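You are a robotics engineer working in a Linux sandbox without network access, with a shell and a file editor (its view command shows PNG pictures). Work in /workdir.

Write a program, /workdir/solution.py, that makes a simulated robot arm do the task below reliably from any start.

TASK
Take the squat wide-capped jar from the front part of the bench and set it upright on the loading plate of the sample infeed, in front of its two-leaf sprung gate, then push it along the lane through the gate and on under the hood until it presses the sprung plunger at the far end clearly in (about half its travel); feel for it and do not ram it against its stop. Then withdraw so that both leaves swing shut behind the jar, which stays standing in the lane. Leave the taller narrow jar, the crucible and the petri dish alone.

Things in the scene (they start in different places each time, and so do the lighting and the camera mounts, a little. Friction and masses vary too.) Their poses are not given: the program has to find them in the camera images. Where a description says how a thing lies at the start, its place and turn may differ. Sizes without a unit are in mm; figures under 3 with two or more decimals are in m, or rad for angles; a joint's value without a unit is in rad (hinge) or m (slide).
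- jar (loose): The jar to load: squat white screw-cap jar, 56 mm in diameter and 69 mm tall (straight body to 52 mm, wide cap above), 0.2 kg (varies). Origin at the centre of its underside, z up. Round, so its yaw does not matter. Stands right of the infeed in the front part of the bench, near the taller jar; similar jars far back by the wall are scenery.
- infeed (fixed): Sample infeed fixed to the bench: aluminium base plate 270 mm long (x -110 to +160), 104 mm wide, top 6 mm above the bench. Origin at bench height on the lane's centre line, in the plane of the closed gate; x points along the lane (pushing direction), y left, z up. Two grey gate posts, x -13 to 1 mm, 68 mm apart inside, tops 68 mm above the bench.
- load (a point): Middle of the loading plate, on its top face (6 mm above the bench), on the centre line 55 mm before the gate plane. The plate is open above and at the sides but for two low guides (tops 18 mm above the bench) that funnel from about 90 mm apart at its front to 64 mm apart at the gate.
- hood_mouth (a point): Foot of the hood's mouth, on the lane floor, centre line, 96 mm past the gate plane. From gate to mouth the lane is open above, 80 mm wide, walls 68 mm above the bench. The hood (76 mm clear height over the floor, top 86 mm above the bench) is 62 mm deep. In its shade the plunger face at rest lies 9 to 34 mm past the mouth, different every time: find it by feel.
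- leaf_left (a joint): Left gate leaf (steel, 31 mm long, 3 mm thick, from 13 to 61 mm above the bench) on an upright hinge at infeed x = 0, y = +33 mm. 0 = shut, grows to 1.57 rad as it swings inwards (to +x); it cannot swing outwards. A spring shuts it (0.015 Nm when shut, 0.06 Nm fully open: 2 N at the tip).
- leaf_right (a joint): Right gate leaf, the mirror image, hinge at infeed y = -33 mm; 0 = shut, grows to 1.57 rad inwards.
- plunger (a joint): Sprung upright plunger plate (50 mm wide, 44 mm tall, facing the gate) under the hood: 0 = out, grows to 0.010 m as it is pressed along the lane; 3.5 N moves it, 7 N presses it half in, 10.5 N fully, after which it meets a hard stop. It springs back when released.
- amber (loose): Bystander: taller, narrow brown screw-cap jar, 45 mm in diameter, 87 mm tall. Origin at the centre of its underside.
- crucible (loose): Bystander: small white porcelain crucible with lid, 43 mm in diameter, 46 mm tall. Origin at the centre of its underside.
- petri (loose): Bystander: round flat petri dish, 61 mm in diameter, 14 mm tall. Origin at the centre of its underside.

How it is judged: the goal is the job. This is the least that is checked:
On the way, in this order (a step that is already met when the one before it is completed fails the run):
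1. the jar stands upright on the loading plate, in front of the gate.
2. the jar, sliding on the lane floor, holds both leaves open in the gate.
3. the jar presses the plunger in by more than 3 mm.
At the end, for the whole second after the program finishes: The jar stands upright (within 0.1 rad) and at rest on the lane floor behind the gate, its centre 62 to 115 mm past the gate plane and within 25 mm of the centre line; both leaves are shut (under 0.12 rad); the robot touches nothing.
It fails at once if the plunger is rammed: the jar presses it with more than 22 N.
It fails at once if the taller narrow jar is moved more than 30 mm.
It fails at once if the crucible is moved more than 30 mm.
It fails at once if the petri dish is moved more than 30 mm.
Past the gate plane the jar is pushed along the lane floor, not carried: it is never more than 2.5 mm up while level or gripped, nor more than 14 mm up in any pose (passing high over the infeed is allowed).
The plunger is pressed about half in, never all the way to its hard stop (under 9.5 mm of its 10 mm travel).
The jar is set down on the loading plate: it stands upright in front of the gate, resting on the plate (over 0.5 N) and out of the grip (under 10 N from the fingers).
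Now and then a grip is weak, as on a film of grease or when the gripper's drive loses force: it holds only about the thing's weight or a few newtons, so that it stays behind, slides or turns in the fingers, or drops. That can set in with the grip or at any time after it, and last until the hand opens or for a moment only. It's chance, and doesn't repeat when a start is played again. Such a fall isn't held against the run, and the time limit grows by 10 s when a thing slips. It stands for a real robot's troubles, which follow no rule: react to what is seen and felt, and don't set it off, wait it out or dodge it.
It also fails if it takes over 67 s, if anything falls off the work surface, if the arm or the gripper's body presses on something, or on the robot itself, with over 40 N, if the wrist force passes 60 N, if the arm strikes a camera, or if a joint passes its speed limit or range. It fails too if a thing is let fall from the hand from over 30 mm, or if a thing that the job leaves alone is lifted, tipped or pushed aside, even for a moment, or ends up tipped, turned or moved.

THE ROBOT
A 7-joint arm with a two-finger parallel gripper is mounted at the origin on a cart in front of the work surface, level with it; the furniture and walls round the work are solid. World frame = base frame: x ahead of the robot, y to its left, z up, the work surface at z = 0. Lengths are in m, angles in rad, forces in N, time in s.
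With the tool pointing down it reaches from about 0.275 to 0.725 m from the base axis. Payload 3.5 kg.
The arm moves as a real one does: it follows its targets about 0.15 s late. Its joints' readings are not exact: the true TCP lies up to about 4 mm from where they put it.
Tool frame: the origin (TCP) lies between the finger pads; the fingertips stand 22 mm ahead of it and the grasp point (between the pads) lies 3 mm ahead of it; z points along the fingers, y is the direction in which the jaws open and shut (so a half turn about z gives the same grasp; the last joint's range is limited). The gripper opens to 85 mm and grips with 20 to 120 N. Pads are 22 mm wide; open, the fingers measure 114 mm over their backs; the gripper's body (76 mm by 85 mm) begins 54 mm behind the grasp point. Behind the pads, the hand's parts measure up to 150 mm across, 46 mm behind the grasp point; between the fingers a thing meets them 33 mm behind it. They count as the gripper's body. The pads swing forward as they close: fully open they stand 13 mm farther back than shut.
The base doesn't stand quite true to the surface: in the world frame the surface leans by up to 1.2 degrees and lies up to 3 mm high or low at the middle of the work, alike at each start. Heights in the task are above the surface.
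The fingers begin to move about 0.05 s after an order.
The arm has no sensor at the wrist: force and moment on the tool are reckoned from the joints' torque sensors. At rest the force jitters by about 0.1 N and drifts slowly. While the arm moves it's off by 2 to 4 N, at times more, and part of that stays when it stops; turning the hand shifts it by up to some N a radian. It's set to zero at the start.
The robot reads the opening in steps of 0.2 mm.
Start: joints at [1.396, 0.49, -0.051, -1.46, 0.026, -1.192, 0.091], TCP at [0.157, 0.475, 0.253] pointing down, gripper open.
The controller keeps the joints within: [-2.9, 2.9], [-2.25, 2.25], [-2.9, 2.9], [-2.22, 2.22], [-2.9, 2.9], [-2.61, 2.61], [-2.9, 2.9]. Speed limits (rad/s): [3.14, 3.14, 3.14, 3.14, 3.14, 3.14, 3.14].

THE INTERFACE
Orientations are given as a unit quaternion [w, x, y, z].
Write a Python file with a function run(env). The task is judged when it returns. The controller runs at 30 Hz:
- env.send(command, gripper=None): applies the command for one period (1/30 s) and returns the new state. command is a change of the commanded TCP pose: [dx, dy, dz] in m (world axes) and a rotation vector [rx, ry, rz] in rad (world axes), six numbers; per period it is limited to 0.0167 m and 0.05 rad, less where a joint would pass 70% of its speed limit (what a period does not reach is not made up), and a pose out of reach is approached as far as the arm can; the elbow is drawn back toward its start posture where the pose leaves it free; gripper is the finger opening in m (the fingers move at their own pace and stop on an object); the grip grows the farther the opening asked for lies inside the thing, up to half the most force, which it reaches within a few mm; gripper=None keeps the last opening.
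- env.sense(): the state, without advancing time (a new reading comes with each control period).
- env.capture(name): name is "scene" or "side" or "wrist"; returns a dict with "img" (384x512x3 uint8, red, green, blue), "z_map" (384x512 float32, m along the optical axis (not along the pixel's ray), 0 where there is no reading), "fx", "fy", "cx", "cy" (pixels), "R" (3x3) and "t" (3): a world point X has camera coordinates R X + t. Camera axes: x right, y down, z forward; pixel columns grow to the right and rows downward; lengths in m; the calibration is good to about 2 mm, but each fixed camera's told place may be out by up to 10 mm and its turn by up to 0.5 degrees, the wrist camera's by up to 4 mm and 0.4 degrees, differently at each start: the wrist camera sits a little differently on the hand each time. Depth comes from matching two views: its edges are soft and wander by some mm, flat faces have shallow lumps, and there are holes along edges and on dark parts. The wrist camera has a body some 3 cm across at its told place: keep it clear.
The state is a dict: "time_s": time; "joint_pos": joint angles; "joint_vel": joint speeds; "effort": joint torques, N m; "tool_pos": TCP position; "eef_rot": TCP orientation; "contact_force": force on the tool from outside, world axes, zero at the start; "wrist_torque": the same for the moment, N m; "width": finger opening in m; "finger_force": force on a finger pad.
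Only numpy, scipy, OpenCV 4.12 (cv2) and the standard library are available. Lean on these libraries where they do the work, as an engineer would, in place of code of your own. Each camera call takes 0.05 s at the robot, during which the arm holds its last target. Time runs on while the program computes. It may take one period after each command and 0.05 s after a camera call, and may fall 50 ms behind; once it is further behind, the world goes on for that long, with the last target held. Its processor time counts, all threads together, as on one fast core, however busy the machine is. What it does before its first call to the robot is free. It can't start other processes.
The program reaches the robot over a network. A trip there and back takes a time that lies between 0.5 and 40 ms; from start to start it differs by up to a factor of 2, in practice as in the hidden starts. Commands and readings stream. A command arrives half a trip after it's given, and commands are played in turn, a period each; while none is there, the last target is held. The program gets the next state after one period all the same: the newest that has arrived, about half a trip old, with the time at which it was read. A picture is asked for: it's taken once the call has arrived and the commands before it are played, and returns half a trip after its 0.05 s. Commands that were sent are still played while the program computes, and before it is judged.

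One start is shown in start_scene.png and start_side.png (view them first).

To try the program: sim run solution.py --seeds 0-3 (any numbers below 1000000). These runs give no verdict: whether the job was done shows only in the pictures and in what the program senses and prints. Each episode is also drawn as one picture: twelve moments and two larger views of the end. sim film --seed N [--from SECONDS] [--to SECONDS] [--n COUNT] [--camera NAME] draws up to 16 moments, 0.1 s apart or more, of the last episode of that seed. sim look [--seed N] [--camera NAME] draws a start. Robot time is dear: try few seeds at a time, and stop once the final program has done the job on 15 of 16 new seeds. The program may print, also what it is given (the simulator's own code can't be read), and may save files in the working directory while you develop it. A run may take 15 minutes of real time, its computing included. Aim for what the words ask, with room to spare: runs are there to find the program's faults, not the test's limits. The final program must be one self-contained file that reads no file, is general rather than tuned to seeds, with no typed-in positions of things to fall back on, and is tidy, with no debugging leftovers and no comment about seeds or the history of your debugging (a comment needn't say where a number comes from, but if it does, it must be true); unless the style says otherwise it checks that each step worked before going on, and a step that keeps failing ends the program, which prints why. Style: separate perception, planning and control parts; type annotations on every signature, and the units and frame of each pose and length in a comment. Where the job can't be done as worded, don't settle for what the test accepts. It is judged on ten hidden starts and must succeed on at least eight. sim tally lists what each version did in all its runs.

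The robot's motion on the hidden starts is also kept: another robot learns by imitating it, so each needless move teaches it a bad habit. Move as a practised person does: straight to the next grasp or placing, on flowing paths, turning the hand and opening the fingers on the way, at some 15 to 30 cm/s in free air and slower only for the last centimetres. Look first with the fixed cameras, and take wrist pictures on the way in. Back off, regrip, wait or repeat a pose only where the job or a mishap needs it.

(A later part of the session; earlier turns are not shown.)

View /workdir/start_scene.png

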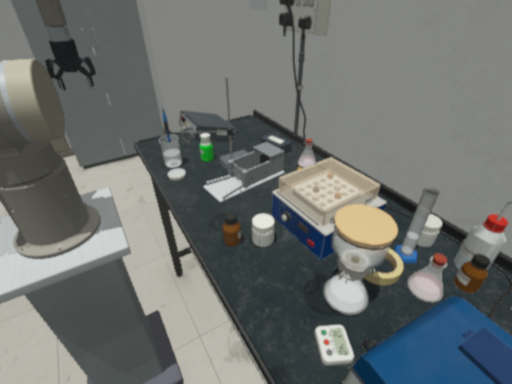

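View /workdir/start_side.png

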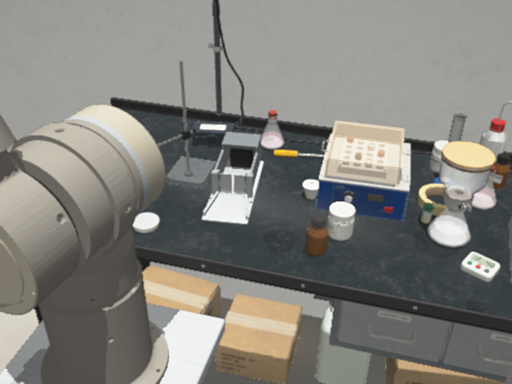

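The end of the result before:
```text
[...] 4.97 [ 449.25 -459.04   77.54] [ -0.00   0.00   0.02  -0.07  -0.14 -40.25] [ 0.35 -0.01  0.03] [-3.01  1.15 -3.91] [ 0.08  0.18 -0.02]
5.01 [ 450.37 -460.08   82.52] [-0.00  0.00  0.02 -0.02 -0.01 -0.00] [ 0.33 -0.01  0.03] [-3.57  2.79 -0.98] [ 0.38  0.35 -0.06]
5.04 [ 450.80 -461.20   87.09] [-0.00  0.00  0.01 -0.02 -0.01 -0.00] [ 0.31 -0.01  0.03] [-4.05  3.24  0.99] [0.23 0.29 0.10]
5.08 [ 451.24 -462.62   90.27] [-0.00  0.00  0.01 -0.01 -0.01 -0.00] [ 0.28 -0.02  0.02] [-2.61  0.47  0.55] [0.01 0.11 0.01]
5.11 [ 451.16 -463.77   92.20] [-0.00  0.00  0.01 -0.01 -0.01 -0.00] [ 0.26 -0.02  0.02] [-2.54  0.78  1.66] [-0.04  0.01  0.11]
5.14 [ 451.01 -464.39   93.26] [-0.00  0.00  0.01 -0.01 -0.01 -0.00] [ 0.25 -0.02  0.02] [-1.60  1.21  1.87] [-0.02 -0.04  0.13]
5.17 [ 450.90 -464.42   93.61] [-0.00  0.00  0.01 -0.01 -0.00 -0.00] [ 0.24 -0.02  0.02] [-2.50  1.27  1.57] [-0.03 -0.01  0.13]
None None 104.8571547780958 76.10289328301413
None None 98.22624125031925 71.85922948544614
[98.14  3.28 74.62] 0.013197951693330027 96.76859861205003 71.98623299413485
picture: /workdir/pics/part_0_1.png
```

View /workdir/pics/part_0_1.png

View /workdir/pics/c1.png

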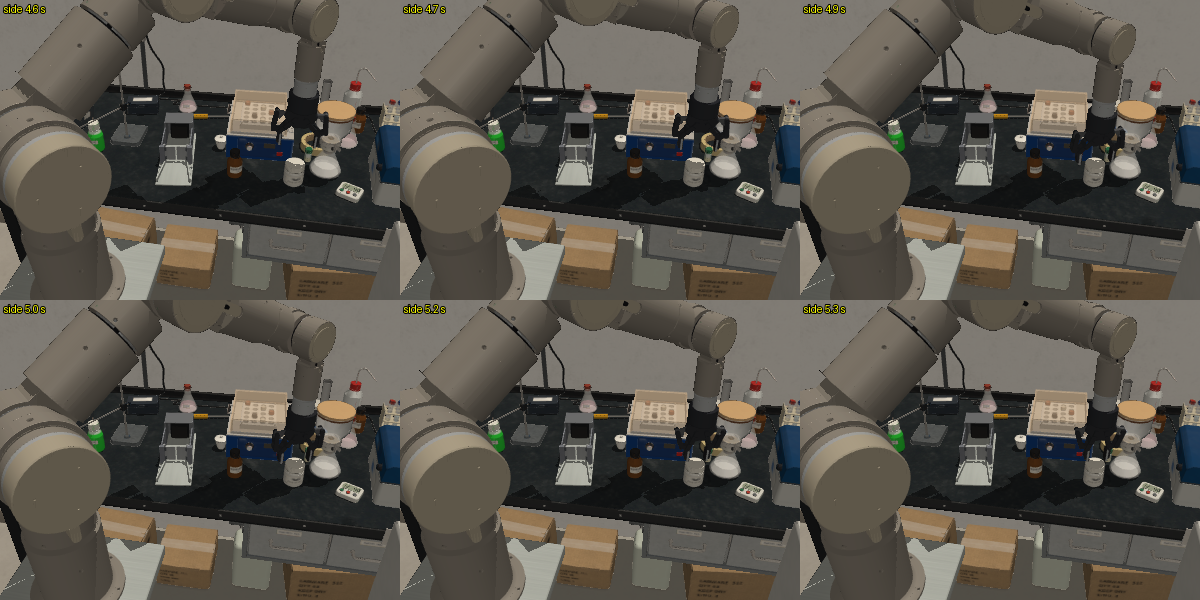

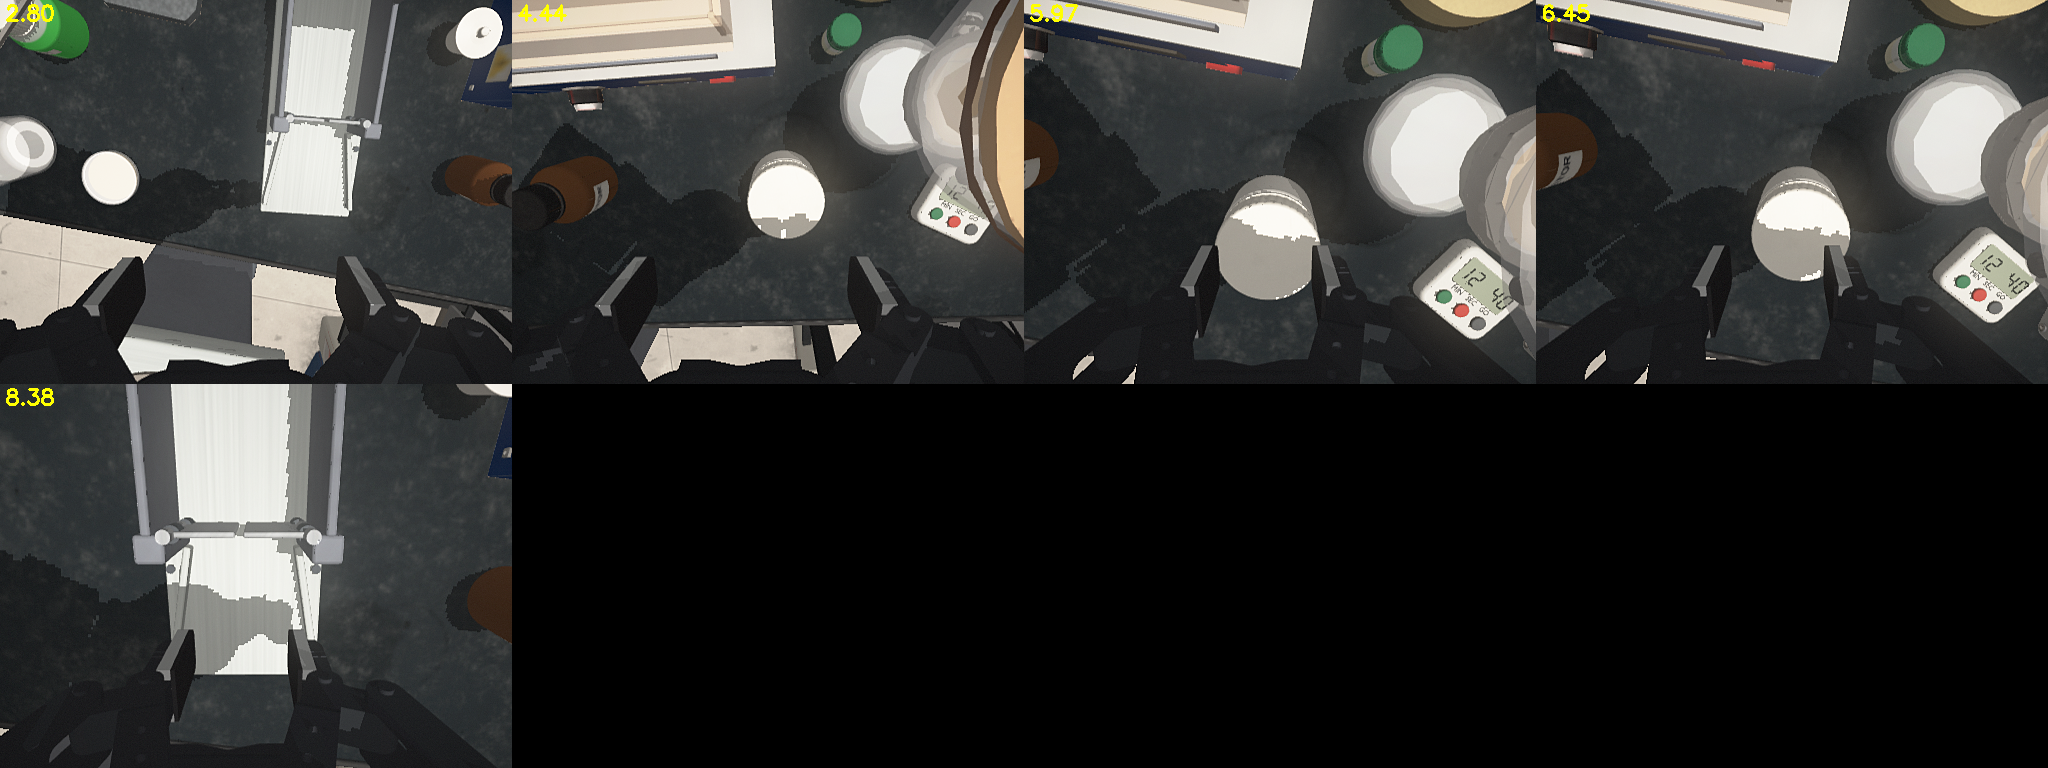

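```bash
cd /workdir; cat > dev/t2.py <<'E'
import sys;sys.path.insert(0,'.');sys.path.insert(0,'dev')
from t1 import *
ims=[]
for f in sys.argv[1:]:
    log,caps=pickle.load(open(f,'rb'))
    w=WristCamera(caps[0][1],log[0][0]);v=fixed_view(caps[1][1]);i=fit_infeed(v,search_infeed(v),.003);j=find_jar(v,i,.003)
    v1=w.view(caps[2][1]);i1=fit_infeed(v1,i,.0015);sh=np.r_[i1.origin-i.origin,0];v2=w.view(caps[3][1]);j2=fit_jar(v2,j.top+sh);print(sh,j2.top-j.top)
    A=obstacle_points(v,j.top)+sh;B=np.vstack([obstacle_points(v1,j2.top),obstacle_points(v2,j2.top)])
    yaws=np.linspace(-1.57,1.57,19);print(yaws.round(1))
    for cl,jj in((A,j.top+sh),(B,j2.top),(np.vstack([A,B]),j2.top)):
        print((Obstacles(cl).clearance(np.array([[jj[0],jj[1],.046,y,0] for y in yaws]),hand_discs(OPEN))*1000).round())
    ims.append(np.hstack([draw(A,None,np.r_[j.top+sh,0]),draw(B,None,np.r_[j2.top,0])]))
    m=B[(np.hypot(B[:,0]-.51,B[:,1]+.555)<.08)];
    if len(m): print([(h,np.hypot(m[:,0]-.45,m[:,1]+.461)[np.abs(m[:,2]-h)<.01].min(initial=1).round(3)) for h in np.arange(.03,.23,.02).round(2)])
cv2.imwrite('pics/g.png',np.vstack(ims))
E
python3 dev/t2.py data/r_223292349.pkl data/r_223327016.pkl
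```

View /workdir/pics/g.png

```text
[-0.0011  0.0071  0.    ] [0.0036 0.0086 0.0035]
[-1.6 -1.4 -1.2 -1.  -0.9 -0.7 -0.5 -0.3 -0.2  0.   0.2  0.3  0.5  0.7  0.9  1.   1.2  1.4  1.6]
[  5. -11. -20. -24. -24. -20. -18.  -8.   5.   9.   1.  -8. -12. -16. -10.   2.  10.  12.  12.]
[  9.   8.  -2. -11. -18. -24. -20. -12.   0.  12.  10.   1. -12. -16. -12.  -4.   4.  14.   9.]
[ -3. -13. -24. -24. -24. -24. -20. -12.   0.   5.  -7. -12. -16. -16. -12.  -4.   4.  13.   6.]
[(np.float64(0.03), np.float64(0.074)), (np.float64(0.05), np.float64(0.083)), (np.float64(0.07), np.float64(0.093)), (np.float64(0.09), np.float64(1.0)), (np.float64(0.11), np.float64(1.0)), (np.float64(0.13), np.float64(1.0)), (np.float64(0.15), np.float64(0.075)), (np.float64(0.17), np.float64(0.067)), (np.float64(0.19), np.float64(0.066)), (np.float64(0.21), np.float64(0.064))]
[ 0.0042 -0.0003  0.    ] [ 0.0147 -0.0052  0.0033]
[-1.6 -1.4 -1.2 -1.  -0.9 -0.7 -0.5 -0.3 -0.2  0.   0.2  0.3  0.5  0.7  0.9  1.   1.2  1.4  1.6]
[23. 24. 28. 32. 41. 34. 26. 18.  7.  4.  4.  9. 16. 26. 30. 20. 18. 18. 23.]
[12. 24. 24. 32. 36. 38. 26. 15.  7.  4.  4.  9. 16. 27. 23. 18.  8. 10. 12.]
[10. 16. 16. 24. 28. 33. 25. 15.  7.  4.  4.  9. 16. 26. 19. 14.  5. 10. 10.]
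```

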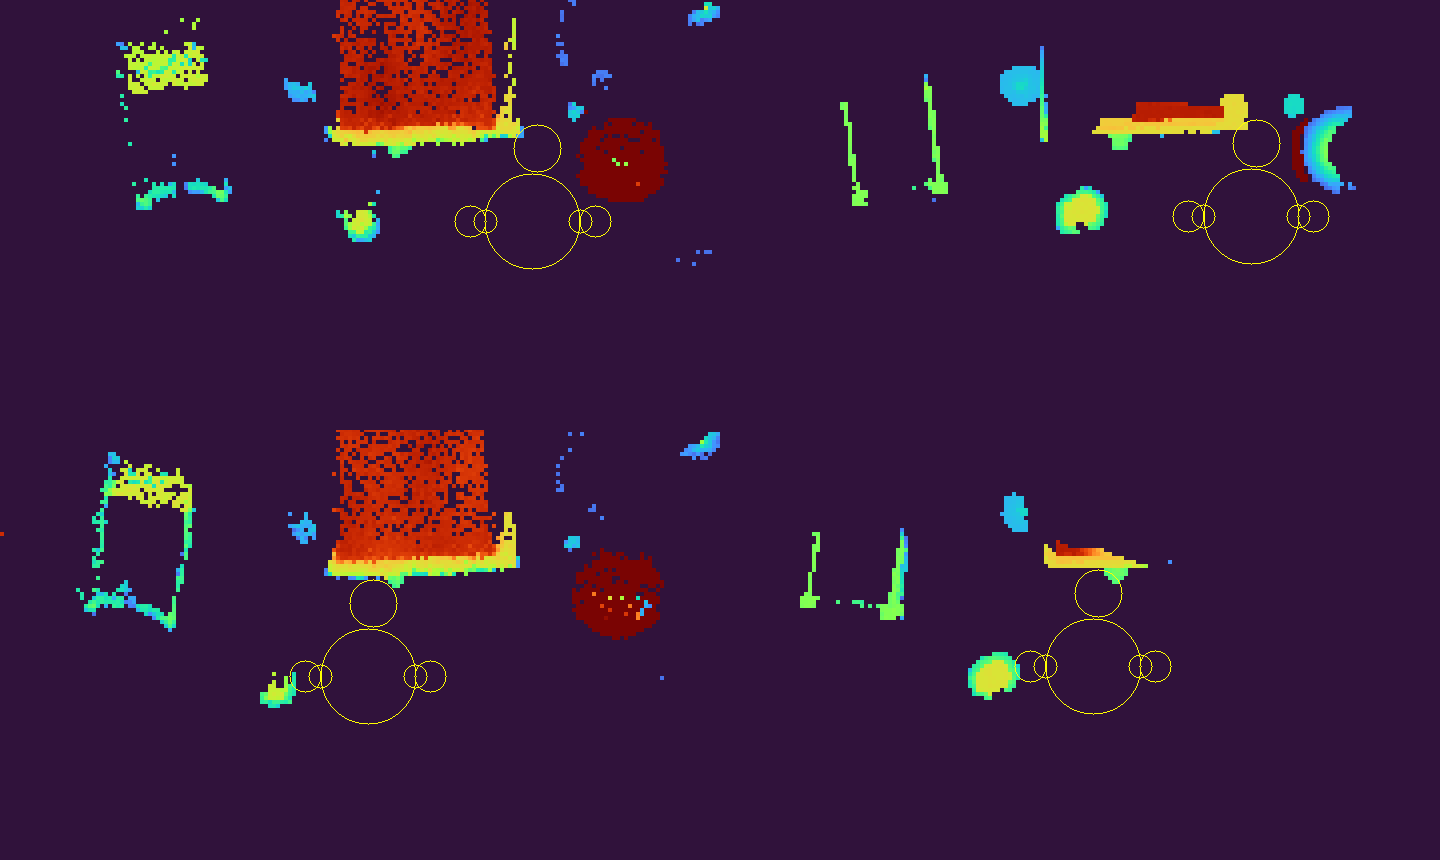

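```bash
cd /workdir; python3 - <<'E'
s=open('solution.py').read()
def rep(a,b,n=1):
    global s
    assert s.count(a)>=1,a
    s=s.replace(a,b)
def between(a,b,new):
    global s
    i=s.index(a);j=s.index(b,i) if b else len(s)
    s=s[:i]+new+s[j:]
between('# Robot.','class StepFailed','''# Robot.
PERIOD = 1 / 30  # s
LAG = 0.15  # s, of the arm behind its target
MAX_REACH = 0.70  # m from the base axis to the TCP, world frame
MIN_WRIST_REACH = 0.33  # m from the base axis to the wrist, with the hand low over the bench
WRIST_LENGTH = 0.27  # m from the TCP back to the wrist
OPEN = 0.085  # m between the pads
PAD_HALF_WIDTH = 0.011  # m, hand x
TIP_LENGTH = 0.022  # m from the TCP to the shut fingertips
FLIP = Rotation.from_euler("x", np.pi)  # between the hand frame and the tool frame

# How the job is done.
GRIP_Z = 0.048  # m, TCP above the jar's underside
HOVER_Z = 0.115  # m, bench frame: the fingers clear both jars and the infeed
LOOK_Z = 0.19  # m, bench frame: the wrist camera overlooks the jar's surroundings
CARRY_Z = 0.030  # m, bench frame: the jar's underside clears the guides
OVERTRAVEL = 0.004  # m that a setting down may go on if no touch is felt
PUSH_Z = 0.054  # m, bench frame: tips low on the jar, knuckles above the posts
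PUSH_REACH = 0.0385  # m from the TCP to the centre of the jar it pushes
FEEL_FROM_X = FIRST_TOUCH_X - 0.013  # m, infeed frame
TILT = 0.12  # rad: only the fingertips meet the jar when they push it
STEEP_TILT = 0.25  # rad: leans the hand away from tall things behind the jar
CLEAR_OPENING = 2 * JAR_RADIUS + 0.020  # m
GRIP_OPENING = 2 * JAR_RADIUS - 0.012  # m
PUSH_OPENING = 0.012  # m: the two pad edges keep the round jar centred
FIRM_GRIP = 20.0  # N on a pad
FREE_SPEED = 0.28  # m/s
CARRY_SPEED = 0.22  # m/s
PUSH_SPEED = 0.09  # m/s
FEEL_SPEED = 0.016  # m/s
TOUCH_SPEED = 0.012  # m/s
ACCELERATION = 0.7  # m/s^2
ATTEMPTS = 4


''')
rep("REACH[1]","MAX_REACH")
rep("(hsv[:, 2] > 70)","(hsv[:, 2] > 60)")
between('    def held_jar','def cells(','''    def held_jar(self, picture: Record, tilt: float) -> Jar | None:
        """The jar between the fingers, if any, in the hand frame with its `tilt` (rad) undone."""
        points, pale, _ = camera_points(picture, 4)
        points = turned(self._in_hand(points[pale] + self.shift), Rotation.from_euler("y", -tilt).as_matrix())
        x, y, z = points.T
        return fit_cap(points[(np.abs(x) < 0.045) & (np.abs(y) < 0.026) & (z > -0.03) & (z < 0.04)])


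''')
between('def fit_cap','def obstacle_points','''def fit_cap(points: Array) -> Jar | None:
    """The flat round cap among wrist camera `points` (m, z up); None if there is none."""
    if len(points) < 40:
        return None
    a, b, c = points[np.random.default_rng(0).integers(len(points), size=(3, 80))]
    normals = np.cross(b - a, c - a)
    normals /= np.linalg.norm(normals, axis=1, keepdims=True) + 1e-12
    on_plane = np.abs(np.einsum("pk,nk->pn", normals, points) - (normals * a).sum(1)[:, None]) < WRIST_NOISE
    cap = points[on_plane[np.argmax(on_plane.sum(1) * (np.abs(normals[:, 2]) > 0.8))]]
    middle = cap.mean(axis=0)
    axes = np.linalg.eigh(np.cov(cap.T))[1].T  # the normal, then two axes in the plane
    hull = cv2.convexHull(((cap - middle) @ axes[1:].T).astype(np.float32))[:, 0]
    if abs(axes[0, 2]) < 0.8 or cv2.contourArea(hull) < 0.2 * np.pi * CAP_RADIUS ** 2:
        return None
    starts = 0.012 * np.array([[1, 0], [-1, 0], [0, 1], [0, -1]])  # part of the cap may be hidden
    fit = min((least_squares(lambda p: np.linalg.norm(hull - p, axis=1) - CAP_RADIUS, start,
                             loss="cauchy", f_scale=WRIST_NOISE, max_nfev=8, ftol=1e-3) for start in starts),
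              key=lambda result: result.cost)
    if np.median(np.abs(fit.fun)) > 2 * WRIST_NOISE:
        return None
    return Jar(middle + fit.x @ axes[1:], axes[0] * np.sign(axes[0, 2]))


def fit_jar(view: View, guess: Array | None) -> Jar | None:
    """The standing jar (bench frame) near `guess` (m, bench frame) in a wrist view, if any."""
    if guess is None:
        return None
    z = view.points[:, 2]
    points = view.points[view.pale & (z > 0.060) & (z < 0.095)]
    points = points[np.linalg.norm(points[:, :2] - guess[:2], axis=1) < JAR_RADIUS + 0.012]
    return fit_cap(points[::1 + len(points) // 1000])


def floor_height(view: View, infeed: Infeed) -> float:
    """Height (m, bench frame) at which the lane floor is seen; its nominal one if it is not."""
    x, y, z = infeed.local(view.points[view.solid]).T
    floor = z[(x > -0.03) & (x < 0.06) & (np.abs(y) < 0.025) & (np.abs(z - FLOOR_Z) < 0.005)]
    return float(np.median(floor)) if len(floor) > 50 else FLOOR_Z


''')
rep("CELL = 0.004  # m, top-down grids","WRIST_NOISE = 0.0015  # m, of the wrist camera's points\nFIXED_NOISE = 0.003  # m, of a fixed camera's points\nCELL = 0.004  # m, top-down grids")
between('def plunger_touch','# =====','''def plunger_touch(travel: Array, force: Array) -> tuple[float, float] | None:
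    """Where (m, as `travel`) the pushing `force` (N) met the plunger, and its level before.

    The force also carries friction and the torque sensors' offset, so the spring's
    law is fitted on top of an unknown level and must clearly beat a level alone.
    """
    starts = travel[8:-2]
    if len(starts) == 0:
        return None
    depth = travel - starts[:, None]
    rest = force - np.where(depth > 0, PLUNGER_PRELOAD + PLUNGER_RATE * depth, 0.0)
    best = int(np.argmin(rest.var(axis=1)))
    if (force.var() - rest[best].var()) * len(force) < 3 * PLUNGER_PRELOAD ** 2:
        return None
    return float(starts[best]), float(force[:8 + best].mean())


''')
between('        c, s = np.cos(poses[:, 3:4])','def path_length','''        yaw, tilt = poses[:, 3:4], poses[:, 4:5]
        x, y, z, radius = discs.T
        x, z = x * np.cos(tilt) - z * np.sin(tilt), z * np.cos(tilt) + x * np.sin(tilt)
        centres = poses[:, None, :2] + np.stack([np.cos(yaw) * x - np.sin(yaw) * y,
                                                 np.sin(yaw) * x + np.cos(yaw) * y], axis=-1)
        level = np.searchsorted(self.LEVELS, poses[:, 2:3] + z - 0.005) - 1
        return (self.distance[(np.maximum(level, 0), *cells(centres))] - radius).min(axis=1)


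def hand_discs(opening: float) -> Array:
    """Fingers, knuckles, body and camera at `opening` (m), as discs for Obstacles.clearance."""
    sides = [[0.0, side * (opening / 2 + out), z, radius] for side in (1, -1)
             for out, z, radius in ((0.005, -TIP_LENGTH, 0.012), (0.020, 0.028, 0.016))]
    return np.array(sides + [[0.0, 0.0, 0.045, 0.046], [0.073, -0.005, 0.100, 0.022]])


def jar_disc(hold: float, tilt: float) -> Array:
    """The upright jar, held `hold` (m) above its underside at `tilt` (rad), as such a disc."""
    return np.array([[-hold * np.sin(tilt), 0.0, -hold * np.cos(tilt), JAR_RADIUS]])


def wrist_reach(poses: Array) -> Array:
    """Distance (m) of the wrist from the base axis at each of the hand `poses`."""
    x, y, _, yaw, tilt = poses.T
    back = WRIST_LENGTH * np.sin(tilt)
    return np.hypot(x - back * np.cos(yaw), y - back * np.sin(yaw))


def raised(pose: Array, z: float) -> Array:
    """The hand pose `pose` moved to the height `z` (m, bench frame)."""
    return np.r_[pose[:2], z, pose[3:]]


''')
between('def timed','    limit[[0, -1]]','''def timed(path: Array, speed: float | Array, end_speed: float = 0.0) -> Array:
    """One hand pose per period along `path`, from rest to `end_speed`, within `speed` (m/s)."""
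    along = path_length(path)
    if along[-1] < 1e-5:
        return path[-1:]
    stride = along[-1] / (len(path) - 1)
    bend = np.linalg.norm(np.diff(path[:, :3], 2, axis=0), axis=1) / stride ** 2
    limit = np.minimum(np.square(speed), ACCELERATION / np.maximum(np.pad(bend, 1), 1e-6))
''')
rep('def retarget(','''def easing_in(path: Array, speed: float, last: float, last_speed: float) -> Array:
    """Speed limits along `path` that fall from `speed` to `last_speed` (m/s) for the `last` m."""
    along = path_length(path)
    return np.minimum(speed, last_speed + 4.5 * np.maximum(along[-1] - along - last, 0.0))


def retarget(''')
between('def plan_grasp','# =====','''def plan_grasp(jar: Jar, obstacles: Obstacles, yaw: float, turn: float,
               tilts: tuple[float, ...] = (TILT, STEEP_TILT, 0.0)) -> Array | None:
    """Hand pose (bench frame) on the jar, or None if there is no room for one.

    It leaves `yaw` by up to `turn`, and the first of `tilts` (rad), only to gain room.
    """
    poses = np.array([np.r_[jar.at(GRIP_Z), yaw + change, tilt]
                      for change in np.linspace(-turn, turn, 41) for tilt in tilts])
    room = obstacles.clearance(poses, hand_discs(CLEAR_OPENING))
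    usable = (room > 0.0) & (wrist_reach(poses) > MIN_WRIST_REACH)
    cost = 12 * crowding(room) + np.abs(poses[:, 3] - yaw) + 3 * np.abs(poses[:, 4] - tilts[0])
    if jar.lean > 0.12:  # jaws that close along the lean stand the jar up
        cost += 4 * np.abs(np.cos(poses[:, 3] - np.arctan2(jar.axis[1], jar.axis[0])))
    return poses[usable][np.argmin(cost[usable])] if usable.any() else None


def plan_approach(start: Array, infeed: Infeed, grasp: Array) -> Array:
    """Timed hand poses from `start` across the loading plate and down round the jar."""
    overlook = infeed.pose(LOAD_X + 0.02, 0.0, start[2])
    overlook[3] = (infeed.yaw + grasp[3]) / 2
    path = rounded([start, overlook, raised(grasp, LOOK_Z), grasp], [0.15, LOOK_Z - HOVER_Z])
    return timed(path, easing_in(path, FREE_SPEED, 0.005, 0.06))


def plan_hop(start: Array, goal: Array, obstacles: Obstacles) -> Array:
    """Timed hand poses of the empty hand from `start` up, across and down to `goal`."""
    for z in (HOVER_Z + 0.015, LOOK_Z, 0.25):
        path = rounded([start, raised(start, max(z, start[2])), raised(goal, z), goal], [0.025, 0.025])
        aloft = path[:, 2] > HOVER_Z
        if obstacles.clearance(path[aloft], hand_discs(CLEAR_OPENING)).min() > 0.0:
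            break
    return timed(path, easing_in(path, FREE_SPEED, 0.005, 0.06))


def plan_regrasp(start: Array, grasp: Array, obstacles: Obstacles) -> Array:
    """Timed hand poses to `grasp`: direct if the open fingers at `start` are in line with it."""
    ahead, aside, _, turn, _ = Infeed(start[:2], start[3]).local(grasp - [0, 0, 0, start[3], 0])
    if abs(ahead) < 0.04 and abs(aside) < 0.006 and abs(turn) < 0.15:
        return timed(rounded([start, grasp], []), 0.12)
    return plan_hop(start, grasp, obstacles)


def plan_carry(start: Array, infeed: Infeed, hold: float, obstacles: Obstacles, edge_x: float) -> Array:
    """Timed hand poses that put the jar, held `hold` (m) above its underside, on the plate.

    A low way round an obstacle is preferred to a high one over it, as long as it
    is roomy and stays behind the bench's edge at `edge_x` (m, bench frame).
    """
    goal = infeed.pose(LOAD_X, 0.0, FLOOR_Z + hold - OVERTRAVEL, start[4])
    discs = np.vstack([hand_discs(2 * JAR_RADIUS), jar_disc(hold, start[4])])
    heading = goal[:2] - start[:2]
    across = np.r_[-heading[1], heading[0], 0, 0, 0] / max(np.linalg.norm(heading), 1e-6)

    def route(rise: float, shares: tuple[float, ...], swerve: float, spacing: float) -> Array:
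        """Path `rise` (m) above the lowest, `swerve` (m) aside at `shares` of the way."""
        z = max(CARRY_Z + rise + hold, start[2])
        first, last = raised(start, z), raised(goal, z)
        vias = [first + share * (last - first) + swerve * across for share in shares]
        corner = 0.02 + rise / 2
        return rounded([start, first, *vias, last, goal], [corner] + [0.10] * len(vias) + [corner], spacing)

    def cost(option: tuple[float, tuple[float, ...], float]) -> float:
        """Length (m) of a route plus its penalties."""
        path = route(*option, 0.008)
        unsafe = path[:, 0].min() < min(edge_x + 0.035, start[0]) or wrist_reach(path).min() < MIN_WRIST_REACH
        squeeze = crowding(obstacles.clearance(path, discs)).mean()
        return path_length(path)[-1] * (1 + 30 * squeeze) + 4 * option[0] + unsafe

    options = [(rise, (), 0.0) for rise in (0.0, 0.04, 0.08, 0.10, 0.13)]
    options += [(0.0, shares, swerve) for shares in ((0.2,), (0.5,), (0.8,), (0.05, 0.6), (0.3, 0.9))
                for swerve in (-0.08, -0.05, -0.025, 0.02, 0.035, 0.05, 0.065, 0.08, 0.095, 0.11, 0.13)]
    path = route(*min(options, key=cost), 0.002)
    room = obstacles.clearance(path, discs)
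    if room.min() < min(room[0], 0.0) - 0.004:
        raise StepFailed("there is no clear way from the jar to the loading plate")
    return timed(path, easing_in(path, CARRY_SPEED, OVERTRAVEL + 0.001, TOUCH_SPEED))


def plan_lowering(start: Array, goal: Array) -> Array:
    """Timed hand poses from `start` down to `goal`, where the jar should touch, and a little on."""
    path = rounded([start, raised(goal, min(goal[2], start[2]) - OVERTRAVEL)], [])
    return timed(path, easing_in(path, CARRY_SPEED, OVERTRAVEL + 0.001, TOUCH_SPEED))


def off_infeed(infeed: Infeed, poses: Array, margin: float) -> Array:
    """Whether a jar under each of the hand `poses` is `margin` (m) clear of the base plate."""
    x, y = infeed.local(poses)[..., :2].T
    return (np.abs(y) > PLATE_HALF_WIDTH + JAR_RADIUS + margin) | (x < PLATE_FRONT_X - JAR_RADIUS - margin)


def between_guides(infeed: Infeed, place: Array) -> bool:
    """Whether a jar at `place` (m, bench frame) is over the loading plate, inside the guides."""
    x, y = infeed.local(place)[:2]
    return abs(x - LOAD_X) < 0.024 and abs(y) < 0.012


def plan_checks(poses: Array, infeed: Infeed) -> list[int]:
    """Periods of a carry at which to look at the grip: lifted, before the infeed, over the plate."""
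    over_plate = int(np.flatnonzero(poses[:, 2] > poses[-1, 2] + 0.018)[-1])
    outside = np.flatnonzero(off_infeed(infeed, poses, 0.01))
    before = int(outside[-1]) if len(outside) else 0
    lifted = 12
    return [lifted] * (before > lifted + 10) + [before] * (before >= lifted) + [over_plate]


def push_pose(infeed: Infeed, x: float, y: float = 0.0) -> Array:
    """Hand pose (bench frame) whose tips touch a jar centred at x, y (m, infeed frame)."""
    pose = infeed.pose(x - PUSH_REACH, y, PUSH_Z, TILT)
    pose[4] -= np.clip((MIN_WRIST_REACH - wrist_reach(pose)) / WRIST_LENGTH, 0.0, TILT)
    return pose


def opening_behind(distance: float) -> float:
    """Least opening (m) that clears the round jar with the TCP `distance` (m) behind its centre."""
    edge = max(distance - (PUSH_REACH - JAR_RADIUS), 0.0)
    chord = 2 * np.sqrt(max((JAR_RADIUS + 0.006) ** 2 - edge ** 2, 0.0))
    return max(float(chord), PUSH_OPENING)


''')
rep("LOAD_X = -0.055\n","PLATE_FRONT_X = -0.110\nPLATE_HALF_WIDTH = 0.052\nLOAD_X = -0.055\n")
between('class Arm:',None,'''class Arm:
    """Streams hand poses (bench frame) to the robot and reports what it feels."""

    def __init__(self, env: Any) -> None:
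        self.env = env
        self.state: Record = env.sense()
        self.opening = OPEN  # m, as ordered
        self.force_offset = np.zeros(3)  # N, world frame: the slowly changing part of the force
        self.level_on(np.zeros(3))

    def level_on(self, plane: Array) -> None:
        """Work above the bench top `plane` (as View.plane), from where the arm now rests."""
        self.plane = plane.copy()  # in use
        self.seen_plane = plane.copy()  # the latest estimate, eased in while moving
        self.sent_position = np.array(self.state["tool_pos"])  # m, world frame
        self.sent_rotation = tool_rotation(self.state)  # world frame
        self.target = self.pose()  # hand pose, bench frame

    def cancel_sag(self) -> None:
        """Match the record of orders to the true height, during a level move.

        At the start the arm hangs a little below its target, and rises to it as it moves.
        """
        self.sent_position[2] += self.pose()[2] - self.target[2]

    def pose(self) -> Array:
        """The measured hand pose (bench frame)."""
        rotation, origin = levelling(self.plane)
        yaw, pitch, _ = (rotation.inv() * tool_rotation(self.state) * FLIP).as_euler("ZYX")
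        return np.r_[rotation.inv().apply(self.state["tool_pos"] - origin), yaw, -pitch]

    def jolt(self) -> Array:
        """The force (N, world frame) that has newly come on the hand."""
        return self.state["contact_force"] - self.force_offset

    def grips_jar(self) -> bool:
        """Whether the pads press firmly on something of the jar's width."""
        return abs(self.state["width"] - 2 * JAR_RADIUS) < 0.008 and self.state["finger_force"] > FIRM_GRIP

    def capture(self, camera: str) -> Record:
        """Take a picture."""
        picture = self.env.capture(camera)
        self.state = self.env.sense()
        return picture

    def step(self, pose: Array) -> None:
        """Order the hand pose `pose` and the present opening for one period."""
        self.plane += 0.2 * (self.seen_plane - self.plane)
        self.force_offset += np.clip(0.15 * self.jolt(), -0.2, 0.2)
        level, origin = levelling(self.plane)
        position = level.apply(pose[:3]) + origin
        rotation = level * Rotation.from_euler("ZY", [pose[3], -pose[4]]) * FLIP
        move = position - self.sent_position
        turn = (rotation * self.sent_rotation.inv()).as_rotvec()
        move /= max(1.0, np.linalg.norm(move) / 0.016)
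        turn /= max(1.0, np.linalg.norm(turn) / 0.049)
        self.state = self.env.send(np.r_[move, turn], self.opening)
        self.sent_position += move
        self.sent_rotation = Rotation.from_rotvec(turn) * self.sent_rotation
        self.target = np.array(pose)

    def follow(self, poses: Array, force_limit: float = 15.0,
               go_on: Callable[[], bool] = lambda: True) -> bool:
        """Play one hand pose per period; False if a bump (N) or `go_on` cuts that short."""
        for pose in poses:
            self.step(pose)
            if np.linalg.norm(self.jolt()) > force_limit:
                self.step(self.pose())
                return False
            if not go_on():
                return False
        return True

    def hold(self, done: Callable[[], bool], timeout: float) -> bool:
        """Keep the target until `done`; False if `timeout` (s) passes first or on a bump."""
        self.follow(np.tile(self.target, (round(timeout / PERIOD), 1)), 25.0, lambda: not done())
        return done()

    def settle(self) -> None:
        """Let the arm catch up with its target."""
        self.hold(lambda: np.abs(self.state["joint_vel"]).max() < 0.015, 0.6)

    def stop_descending(self) -> None:
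        """Keep the height that the hand has reached."""
        self.step(raised(self.target, max(self.target[2], self.pose()[2])))

    def touch_down(self, poses: Array) -> None:
        """Follow `poses` down until the surface is felt under the jar."""
        self.follow(poses, go_on=lambda: self.jolt()[2] < 5.0)
        self.stop_descending()

    def release(self) -> None:
        """Open the fingers until they are clear of the jar."""
        self.opening = CLEAR_OPENING
        if not any(self.hold(lambda: self.state["width"] > 2 * JAR_RADIUS + 0.004, 0.5) for _ in range(2)):
            raise StepFailed("the fingers do not open")


# ======================================================================
# The job
# ======================================================================

class Job:
    """The steps of the job, each checked before the next, and what is known of the scene."""

    def __init__(self, env: Any) -> None:
        """Calibrate the wrist camera; find infeed, jar and obstacles with a fixed camera."""
        self.arm = Arm(env)
        self.camera = WristCamera(self.arm.capture("wrist"), self.arm.state)
        for name in ("side", "scene"):
            view = fixed_view(self.arm.capture(name))
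            infeed = fit_infeed(view, search_infeed(view), FIXED_NOISE)
            place = search_jar(view, infeed) if infeed else None
            if place is not None:
                break
        else:
            raise StepFailed("neither fixed camera shows both the infeed and the jar")
        self.infeed = infeed
        self.jar = Jar(np.r_[place, JAR_HEIGHT], np.array([0.0, 0.0, 1.0]))  # bench frame
        self.clutter = obstacle_points(view, place)  # m, bench frame
        self.obstacles = Obstacles(self.clutter)
        self.edge_x = bench_edge(view)  # m, bench frame
        self.arm.level_on(view.plane)

    def do(self) -> None:
        """Do the whole job."""
        self.load()
        self.get_behind()
        self.push_through_gate()
        self.press_plunger()
        self.withdraw()

    def look(self) -> View:
        """Take a wrist picture."""
        return self.camera.view(self.arm.capture("wrist"), self.arm.seen_plane)

    def travel(self, poses: Array, where: str) -> None:
        """Follow the hand `poses` through what should be free air."""
        if not self.arm.follow(poses):
            raise StepFailed(f"the hand met something {where}")

    def load(self) -> None:
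        """Get the jar on to the loading plate, taking it again after any slip."""
        in_place = self.approach()
        for _ in range(ATTEMPTS):
            if in_place and self.grip():
                self.carry()
            self.arm.release()
            self.jar = self.find_jar()
            if (between_guides(self.infeed, self.jar.top) and self.jar.lean < 0.12
                    and abs(self.jar.top[2] - FLOOR_Z - JAR_HEIGHT) < 0.005):
                return
            print("The jar is not on the loading plate yet: taking it again.")
            grasp = plan_grasp(self.jar, self.obstacles, self.infeed.yaw, np.pi / 2)
            if grasp is None:
                raise StepFailed("there is no room for the fingers round the jar")
            in_place = self.arm.follow(plan_regrasp(self.arm.target, grasp, self.obstacles), 12.0)
        raise StepFailed(f"the jar did not reach the loading plate in {ATTEMPTS} attempts")

    def approach(self) -> bool:
        """Bring the open fingers round the jar, refining infeed and jar on the way."""
        arm = self.arm
        grasp = plan_grasp(self.jar, self.obstacles, self.infeed.yaw, np.pi / 2)
        if grasp is None:
            raise StepFailed("there is no room for the fingers round the jar")
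        poses = plan_approach(arm.target, self.infeed, grasp)
        over_infeed = int(np.argmax(self.infeed.local(poses)[:, 1] < 0.02))
        over_jar = int(np.argmax(poses[:, 2] < LOOK_Z - 0.03))
        arm.opening = CLEAR_OPENING
        self.travel(poses[:over_infeed // 2], "on its way to the bench")
        arm.cancel_sag()
        self.travel(poses[over_infeed // 2:over_infeed], "on its way to the bench")

        view = self.camera.view(arm.capture("wrist"))
        self.travel(poses[over_infeed:over_infeed + 1], "above the infeed")
        grasp[:3] += self.refine_infeed(view)
        poses[over_infeed + 1:] = retarget(poses[over_infeed + 1:], grasp, over_jar - over_infeed)
        self.travel(poses[over_infeed + 1:over_jar], "on its way to the jar")

        view = self.look()
        jar = fit_jar(view, self.jar.top)
        if jar is None:
            return False
        self.travel(poses[over_jar:over_jar + 1], "above the jar")
        self.obstacles = Obstacles(np.vstack([self.clutter, obstacle_points(view, jar.top)]))
        grasp = plan_grasp(jar, self.obstacles, grasp[3], 0.12, (grasp[4], STEEP_TILT))
        return grasp is not None and arm.follow(retarget(poses[over_jar + 1:], grasp, 9), 12.0)

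    def refine_infeed(self, view: View) -> Array:
        """Take bench and infeed from a wrist `view`; return the fixed camera's error (m)."""
        infeed = fit_infeed(view, self.infeed, WRIST_NOISE)
        if infeed is None:
            raise StepFailed("the wrist camera does not confirm the infeed")
        shift = np.r_[infeed.origin - self.infeed.origin, 0.0]  # m, bench frame
        self.infeed, self.arm.seen_plane = infeed, view.plane
        self.jar.top += shift
        self.edge_x += shift[0]
        self.clutter = np.vstack([self.clutter + shift, obstacle_points(view, self.jar.top)])
        return shift

    def grip(self) -> bool:
        """Close the fingers; whether they hold the jar firmly."""
        self.arm.opening = GRIP_OPENING
        return self.arm.hold(self.arm.grips_jar, 0.7)

    def carry(self) -> None:
        """Take the gripped jar to the plate or, if it slips, set it down where that is safe."""
        arm = self.arm
        hold = GRIP_Z  # m, TCP above the jar's underside
        for _ in range(ATTEMPTS):
            if self.follow_route(plan_carry(arm.target, self.infeed, hold, self.obstacles, self.edge_x), hold):
                return
            print("The jar slipped in the fingers.")
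            arm.stop_descending()
            arm.settle()
            held = self.camera.held_jar(arm.capture("wrist"), arm.target[4])
            if held is None or arm.state["width"] < GRIP_OPENING + 0.003:
                return
            hold = -held.at(0.0)[2]
            if between_guides(self.infeed, arm.target):
                floor = FLOOR_Z
            elif off_infeed(self.infeed, arm.target, 0.0) or arm.target[2] - hold < FLOOR_Z / 2:
                floor = 0.0
            else:
                continue
            down = raised(arm.target, floor + hold)
            if self.obstacles.clearance(down[None], hand_discs(CLEAR_OPENING))[0] > 0.0 \\
                    and self.obstacles.clearance(down[None], jar_disc(hold, down[4]))[0] > 0.0:
                if arm.target[2] > down[2] + 0.002:
                    arm.touch_down(plan_lowering(arm.target, down))
                return
        raise StepFailed("the jar keeps slipping where it cannot be set down")

    def follow_route(self, poses: Array, hold: float) -> bool:
        """Carry along `poses` until the jar touches the plate; False if it leaves its `hold` (m)."""
        arm = self.arm
        firm = arm.grips_jar()
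        done = 0
        for check in plan_checks(poses, self.infeed):
            if not arm.follow(poses[done:check], go_on=lambda: arm.grips_jar() or not firm):
                return False
            done = check
            picture = arm.capture("wrist")
            held = self.camera.held_jar(picture, arm.target[4])
            if held is None or held.lean > 0.12 or -held.at(0.0)[2] > hold + 0.006:
                return False
        floor = floor_height(self.camera.view(picture, arm.seen_plane), self.infeed)
        arm.seen_plane = arm.seen_plane + [0.0, 0.0, floor - FLOOR_Z]
        under = Infeed(np.zeros(2), self.infeed.yaw).pose(*held.at(0.0))[:3]  # m, TCP to underside
        goal = self.infeed.pose(LOAD_X, 0.0, FLOOR_Z - OVERTRAVEL, poses[-1, 4]) - np.r_[under, 0.0, 0.0]
        arm.touch_down(retarget(poses[done:], goal, 8))
        return True

    def find_jar(self) -> Jar:
        """The jar (bench frame): by the fingers, else from above, else where a fixed camera sees it."""
        arm = self.arm
        view = self.look()
        jar = fit_jar(view, arm.target) or fit_jar(view, search_jar(view, self.infeed))
        for camera in (None, "scene", "side"):
            if jar is not None:
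                break
            lookout = raised(arm.target, LOOK_Z)
            if camera is None:
                self.travel(timed(rounded([arm.target, lookout], []), FREE_SPEED), "while rising")
            else:
                place = search_jar(fixed_view(arm.capture(camera)), self.infeed)
                if place is None:
                    continue
                lookout[:2] = place
                self.travel(plan_hop(arm.target, lookout, self.obstacles), "on its way to the jar")
            arm.settle()
            view = self.look()
            jar = fit_jar(view, search_jar(view, self.infeed))
        if jar is None:
            raise StepFailed("no camera shows the jar standing; it may have fallen over")
        return jar

    def get_behind(self) -> None:
        """Draw the fingers back past the jar, closing them as its curve makes room."""
        arm = self.arm
        x, y, _ = self.infeed.local(self.jar.top)
        behind = push_pose(self.infeed, x - 0.010, y)

        def close_in() -> bool:
            """Narrow the opening as far as the hand's place allows."""
            arm.opening = min(arm.opening, opening_behind(x - self.infeed.local(arm.pose())[0]))
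            return True

        if abs(self.infeed.local(arm.target)[1] - y) < 0.008 and arm.target[2] < HOVER_Z:
            poses = timed(rounded([arm.target, behind], []), FREE_SPEED)
        else:
            poses = plan_hop(arm.target, behind, self.obstacles)
        if not (arm.follow(poses, go_on=close_in)
                and arm.hold(lambda: close_in() and arm.state["width"] < PUSH_OPENING + 0.020, 1.0)):
            raise StepFailed("the fingers cannot close behind the jar")
        arm.opening = PUSH_OPENING

    def push_through_gate(self) -> None:
        """Slide the jar through the gate to just short of where the plunger may be."""
        arm = self.arm
        for _ in range(ATTEMPTS):
            x = self.infeed.local(arm.target)[0] + PUSH_REACH
            centred = push_pose(self.infeed, min(x + 0.04, FEEL_FROM_X - 0.002))
            path = rounded([arm.target, centred, push_pose(self.infeed, FEEL_FROM_X)], [0.02])
            speeds = np.minimum(PUSH_SPEED, 0.04 + 3 * path_length(path))
            if arm.follow(timed(path, speeds, end_speed=FEEL_SPEED)):
                return
            print("The jar jammed in the gate: lining up again.")
            x = self.infeed.local(arm.target)[0] + PUSH_REACH
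            arm.follow(timed(rounded([arm.target, push_pose(self.infeed, x - 0.008)], []), 0.04), 30.0)
            arm.settle()
            view = self.look()
            self.infeed = fit_infeed(view, self.infeed, WRIST_NOISE) or self.infeed
            jar = fit_jar(view, self.infeed.pose(x, 0.0, 0.0))
            if jar is None or jar.lean > 0.12:
                raise StepFailed("the jar no longer stands upright before the fingers")
        raise StepFailed("the jar keeps jamming in the gate")

    def press_plunger(self) -> None:
        """Creep on until the plunger's spring is felt, and press it half in."""
        arm = self.arm
        forward = self.infeed.axes()[0]
        travel: list[float] = []  # m, the jar's centre, infeed frame
        force: list[float] = []  # N, along the lane
        for x in np.arange(FEEL_FROM_X, LAST_TOUCH_X + 0.018, FEEL_SPEED * PERIOD)[1:]:
            arm.step(push_pose(self.infeed, x))
            travel.append(self.infeed.local(arm.pose())[0] + PUSH_REACH)
            force.append(-arm.state["contact_force"][:2] @ forward)
            touch = plunger_touch(np.array(travel[-32:]), np.array(force[-32:]))
            if touch is not None and travel[-1] + FEEL_SPEED * LAG > touch[0] + PRESS_DEPTH + PAD_GIVE:
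                arm.settle()
                load = -arm.state["contact_force"][:2] @ forward - touch[1]
                if load > PLUNGER_PRELOAD + 0.002 * PLUNGER_RATE:
                    depth = self.infeed.local(arm.pose())[0] + PUSH_REACH - touch[0] - PAD_GIVE
                    print(f"Plunger felt with the jar at {touch[0] * 1000:.0f} mm, "
                          f"pressed {depth * 1000:.1f} mm with {load:.1f} N.")
                    self.jar.top[:2] = self.infeed.pose(touch[0], 0.0, 0.0)[:2]
                    return
            if force[-1] - min(force[-32:]) > 13.0:
                break
        self.back_out()
        raise StepFailed("the plunger's spring was not felt")

    def back_out(self) -> None:
        """Let the plunger out gently, then lift the fingers from the lane, as the gate is one-way."""
        arm = self.arm
        eased = arm.target - np.r_[0.013 * self.infeed.axes()[0], 0.0, 0.0, 0.0]
        clear = self.infeed.pose(-0.02, 0.0, HOVER_Z + 0.03, TILT)
        path = rounded([arm.target, eased, raised(eased, HOVER_Z), clear], [0.003, 0.03], 0.001)
        speeds = np.minimum(FREE_SPEED, 0.03 + 8 * np.maximum(path_length(path) - 0.015, 0.0))
        if not arm.follow(timed(path, speeds), 20.0):
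            raise StepFailed("the fingers caught on leaving the lane")
        arm.settle()

    def withdraw(self) -> None:
        """Leave the lane and make sure that the jar stands in it behind the shut gate."""
        self.back_out()
        view = self.look()
        jar = fit_jar(view, self.jar.top)
        if jar is None or jar.lean > 0.1:
            raise StepFailed("the jar is not seen standing in the lane")
        if not leaves_shut(view, self.infeed):
            raise StepFailed("the gate has not shut behind the jar")
        x, y, _ = self.infeed.local(jar.top) * 1000
        print(f"Done: the jar stands {x:.0f} mm past the shut gate, {y:+.0f} mm off the centre line.")


def run(env: Any) -> None:
    """Do the job, or print why it could not be finished."""
    cv2.setNumThreads(1)
    try:
        Job(env).do()
    except StepFailed as failure:
        print(f"Stopped: {failure}.")
''')
rep("TIP_LENGTH = 0.022  # m from the TCP to the shut fingertips\n","TIP_LENGTH = 0.022  # m from the TCP to the shut fingertips\nPAD_GIVE = 0.0005  # m that the pads yield under the plunger's load\n")
open('solution.py','w').write(s)
E
cat > dev/t2.py <<'E'
import sys;sys.path.insert(0,'.');sys.path.insert(0,'dev')
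from t1 import *
ims=[]
for f in sys.argv[1:]:
    d=pickle.load(open(f,'rb'))
    if isinstance(d,dict):
        v=fixed_view(d['side']);i1=fit_infeed(v,search_infeed(v),.003);j2=Jar(np.r_[search_jar(v,i1),.069],np.array([0,0,1.]));cl=obstacle_points(v,j2.top);sh=np.zeros(3)
    else:
        log,caps=d
        w=WristCamera(caps[0][1],log[0][0]);v=fixed_view(caps[1][1]);i=fit_infeed(v,search_infeed(v),.003);j=np.r_[search_jar(v,i),.069]
        v1=w.view(caps[2][1]);i1=fit_infeed(v1,i,.0015);sh=np.r_[i1.origin-i.origin,0];v2=w.view(caps[3][1],v1.plane);t=time.process_time();j2=fit_jar(v2,j+sh);print(sh,j2.top-j-sh,time.process_time()-t)
        cl=np.vstack([obstacle_points(v,j)+sh,obstacle_points(v1,j+sh),obstacle_points(v2,j2.top)])
    o=Obstacles(cl);g=plan_grasp(j2,o,i1.yaw,np.pi/2);t=time.process_time();P=plan_carry(g,i1,GRIP_Z,o,bench_edge(v)+sh[0])
    print(g,o.clearance(g[None],hand_discs(CLEAR_OPENING)),len(P),plan_checks(P,i1),o.clearance(P,np.vstack([hand_discs(.056),jar_disc(GRIP_Z,g[4])])).min(),time.process_time()-t)
    ims.append(draw(cl,P,g))
if len(ims)%2: ims.append(ims[0]*0)
cv2.imwrite('pics/g.png',np.vstack([np.hstack(ims[k:k+2]) for k in range(0,len(ims),2)]))
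E
python3 dev/t2.py data/r_223292349.pkl data/r_223327016.pkl $(ls data/p_* | sed -n '1p;4,6p')
```

View /workdir/pics/g.png

```text
[-0.0011  0.0071  0.    ] [0.0002 0.004  0.0037] 0.014675581999999965
[ 0.4513 -0.4611  0.0517 -0.0245  0.25  ] [0.0132] 95 [12, 46, 64] 0.013150401294231416 0.044167493
[ 0.0042 -0.0003  0.    ] [0.0027 0.0014 0.0043] 0.014203887999999942
[ 0.4308 -0.3028  0.0523 -0.3999  0.12  ] [0.0216] 92 [12, 43, 61] 0.014362799108028412 0.04354796000000016
[ 0.468  -0.28    0.048   0.1239  0.12  ] [0.0228] 80 [12, 30, 49] 0.02000000151991844 0.07421699299999984
[ 0.404  -0.484   0.048   0.2528  0.12  ] [0.0244] 101 [12, 54, 70] 0.01600000348687172 0.07257358800000002
[ 0.436  -0.22    0.048  -0.0983  0.12  ] [0.0587] 71 [21, 40] 0.019937996685504913 0.07805136800000012
[ 0.456 -0.316  0.048 -0.117  0.12 ] [0.0192] 76 [12, 26, 45] 0.019150399535894393 0.07838439000000008
```

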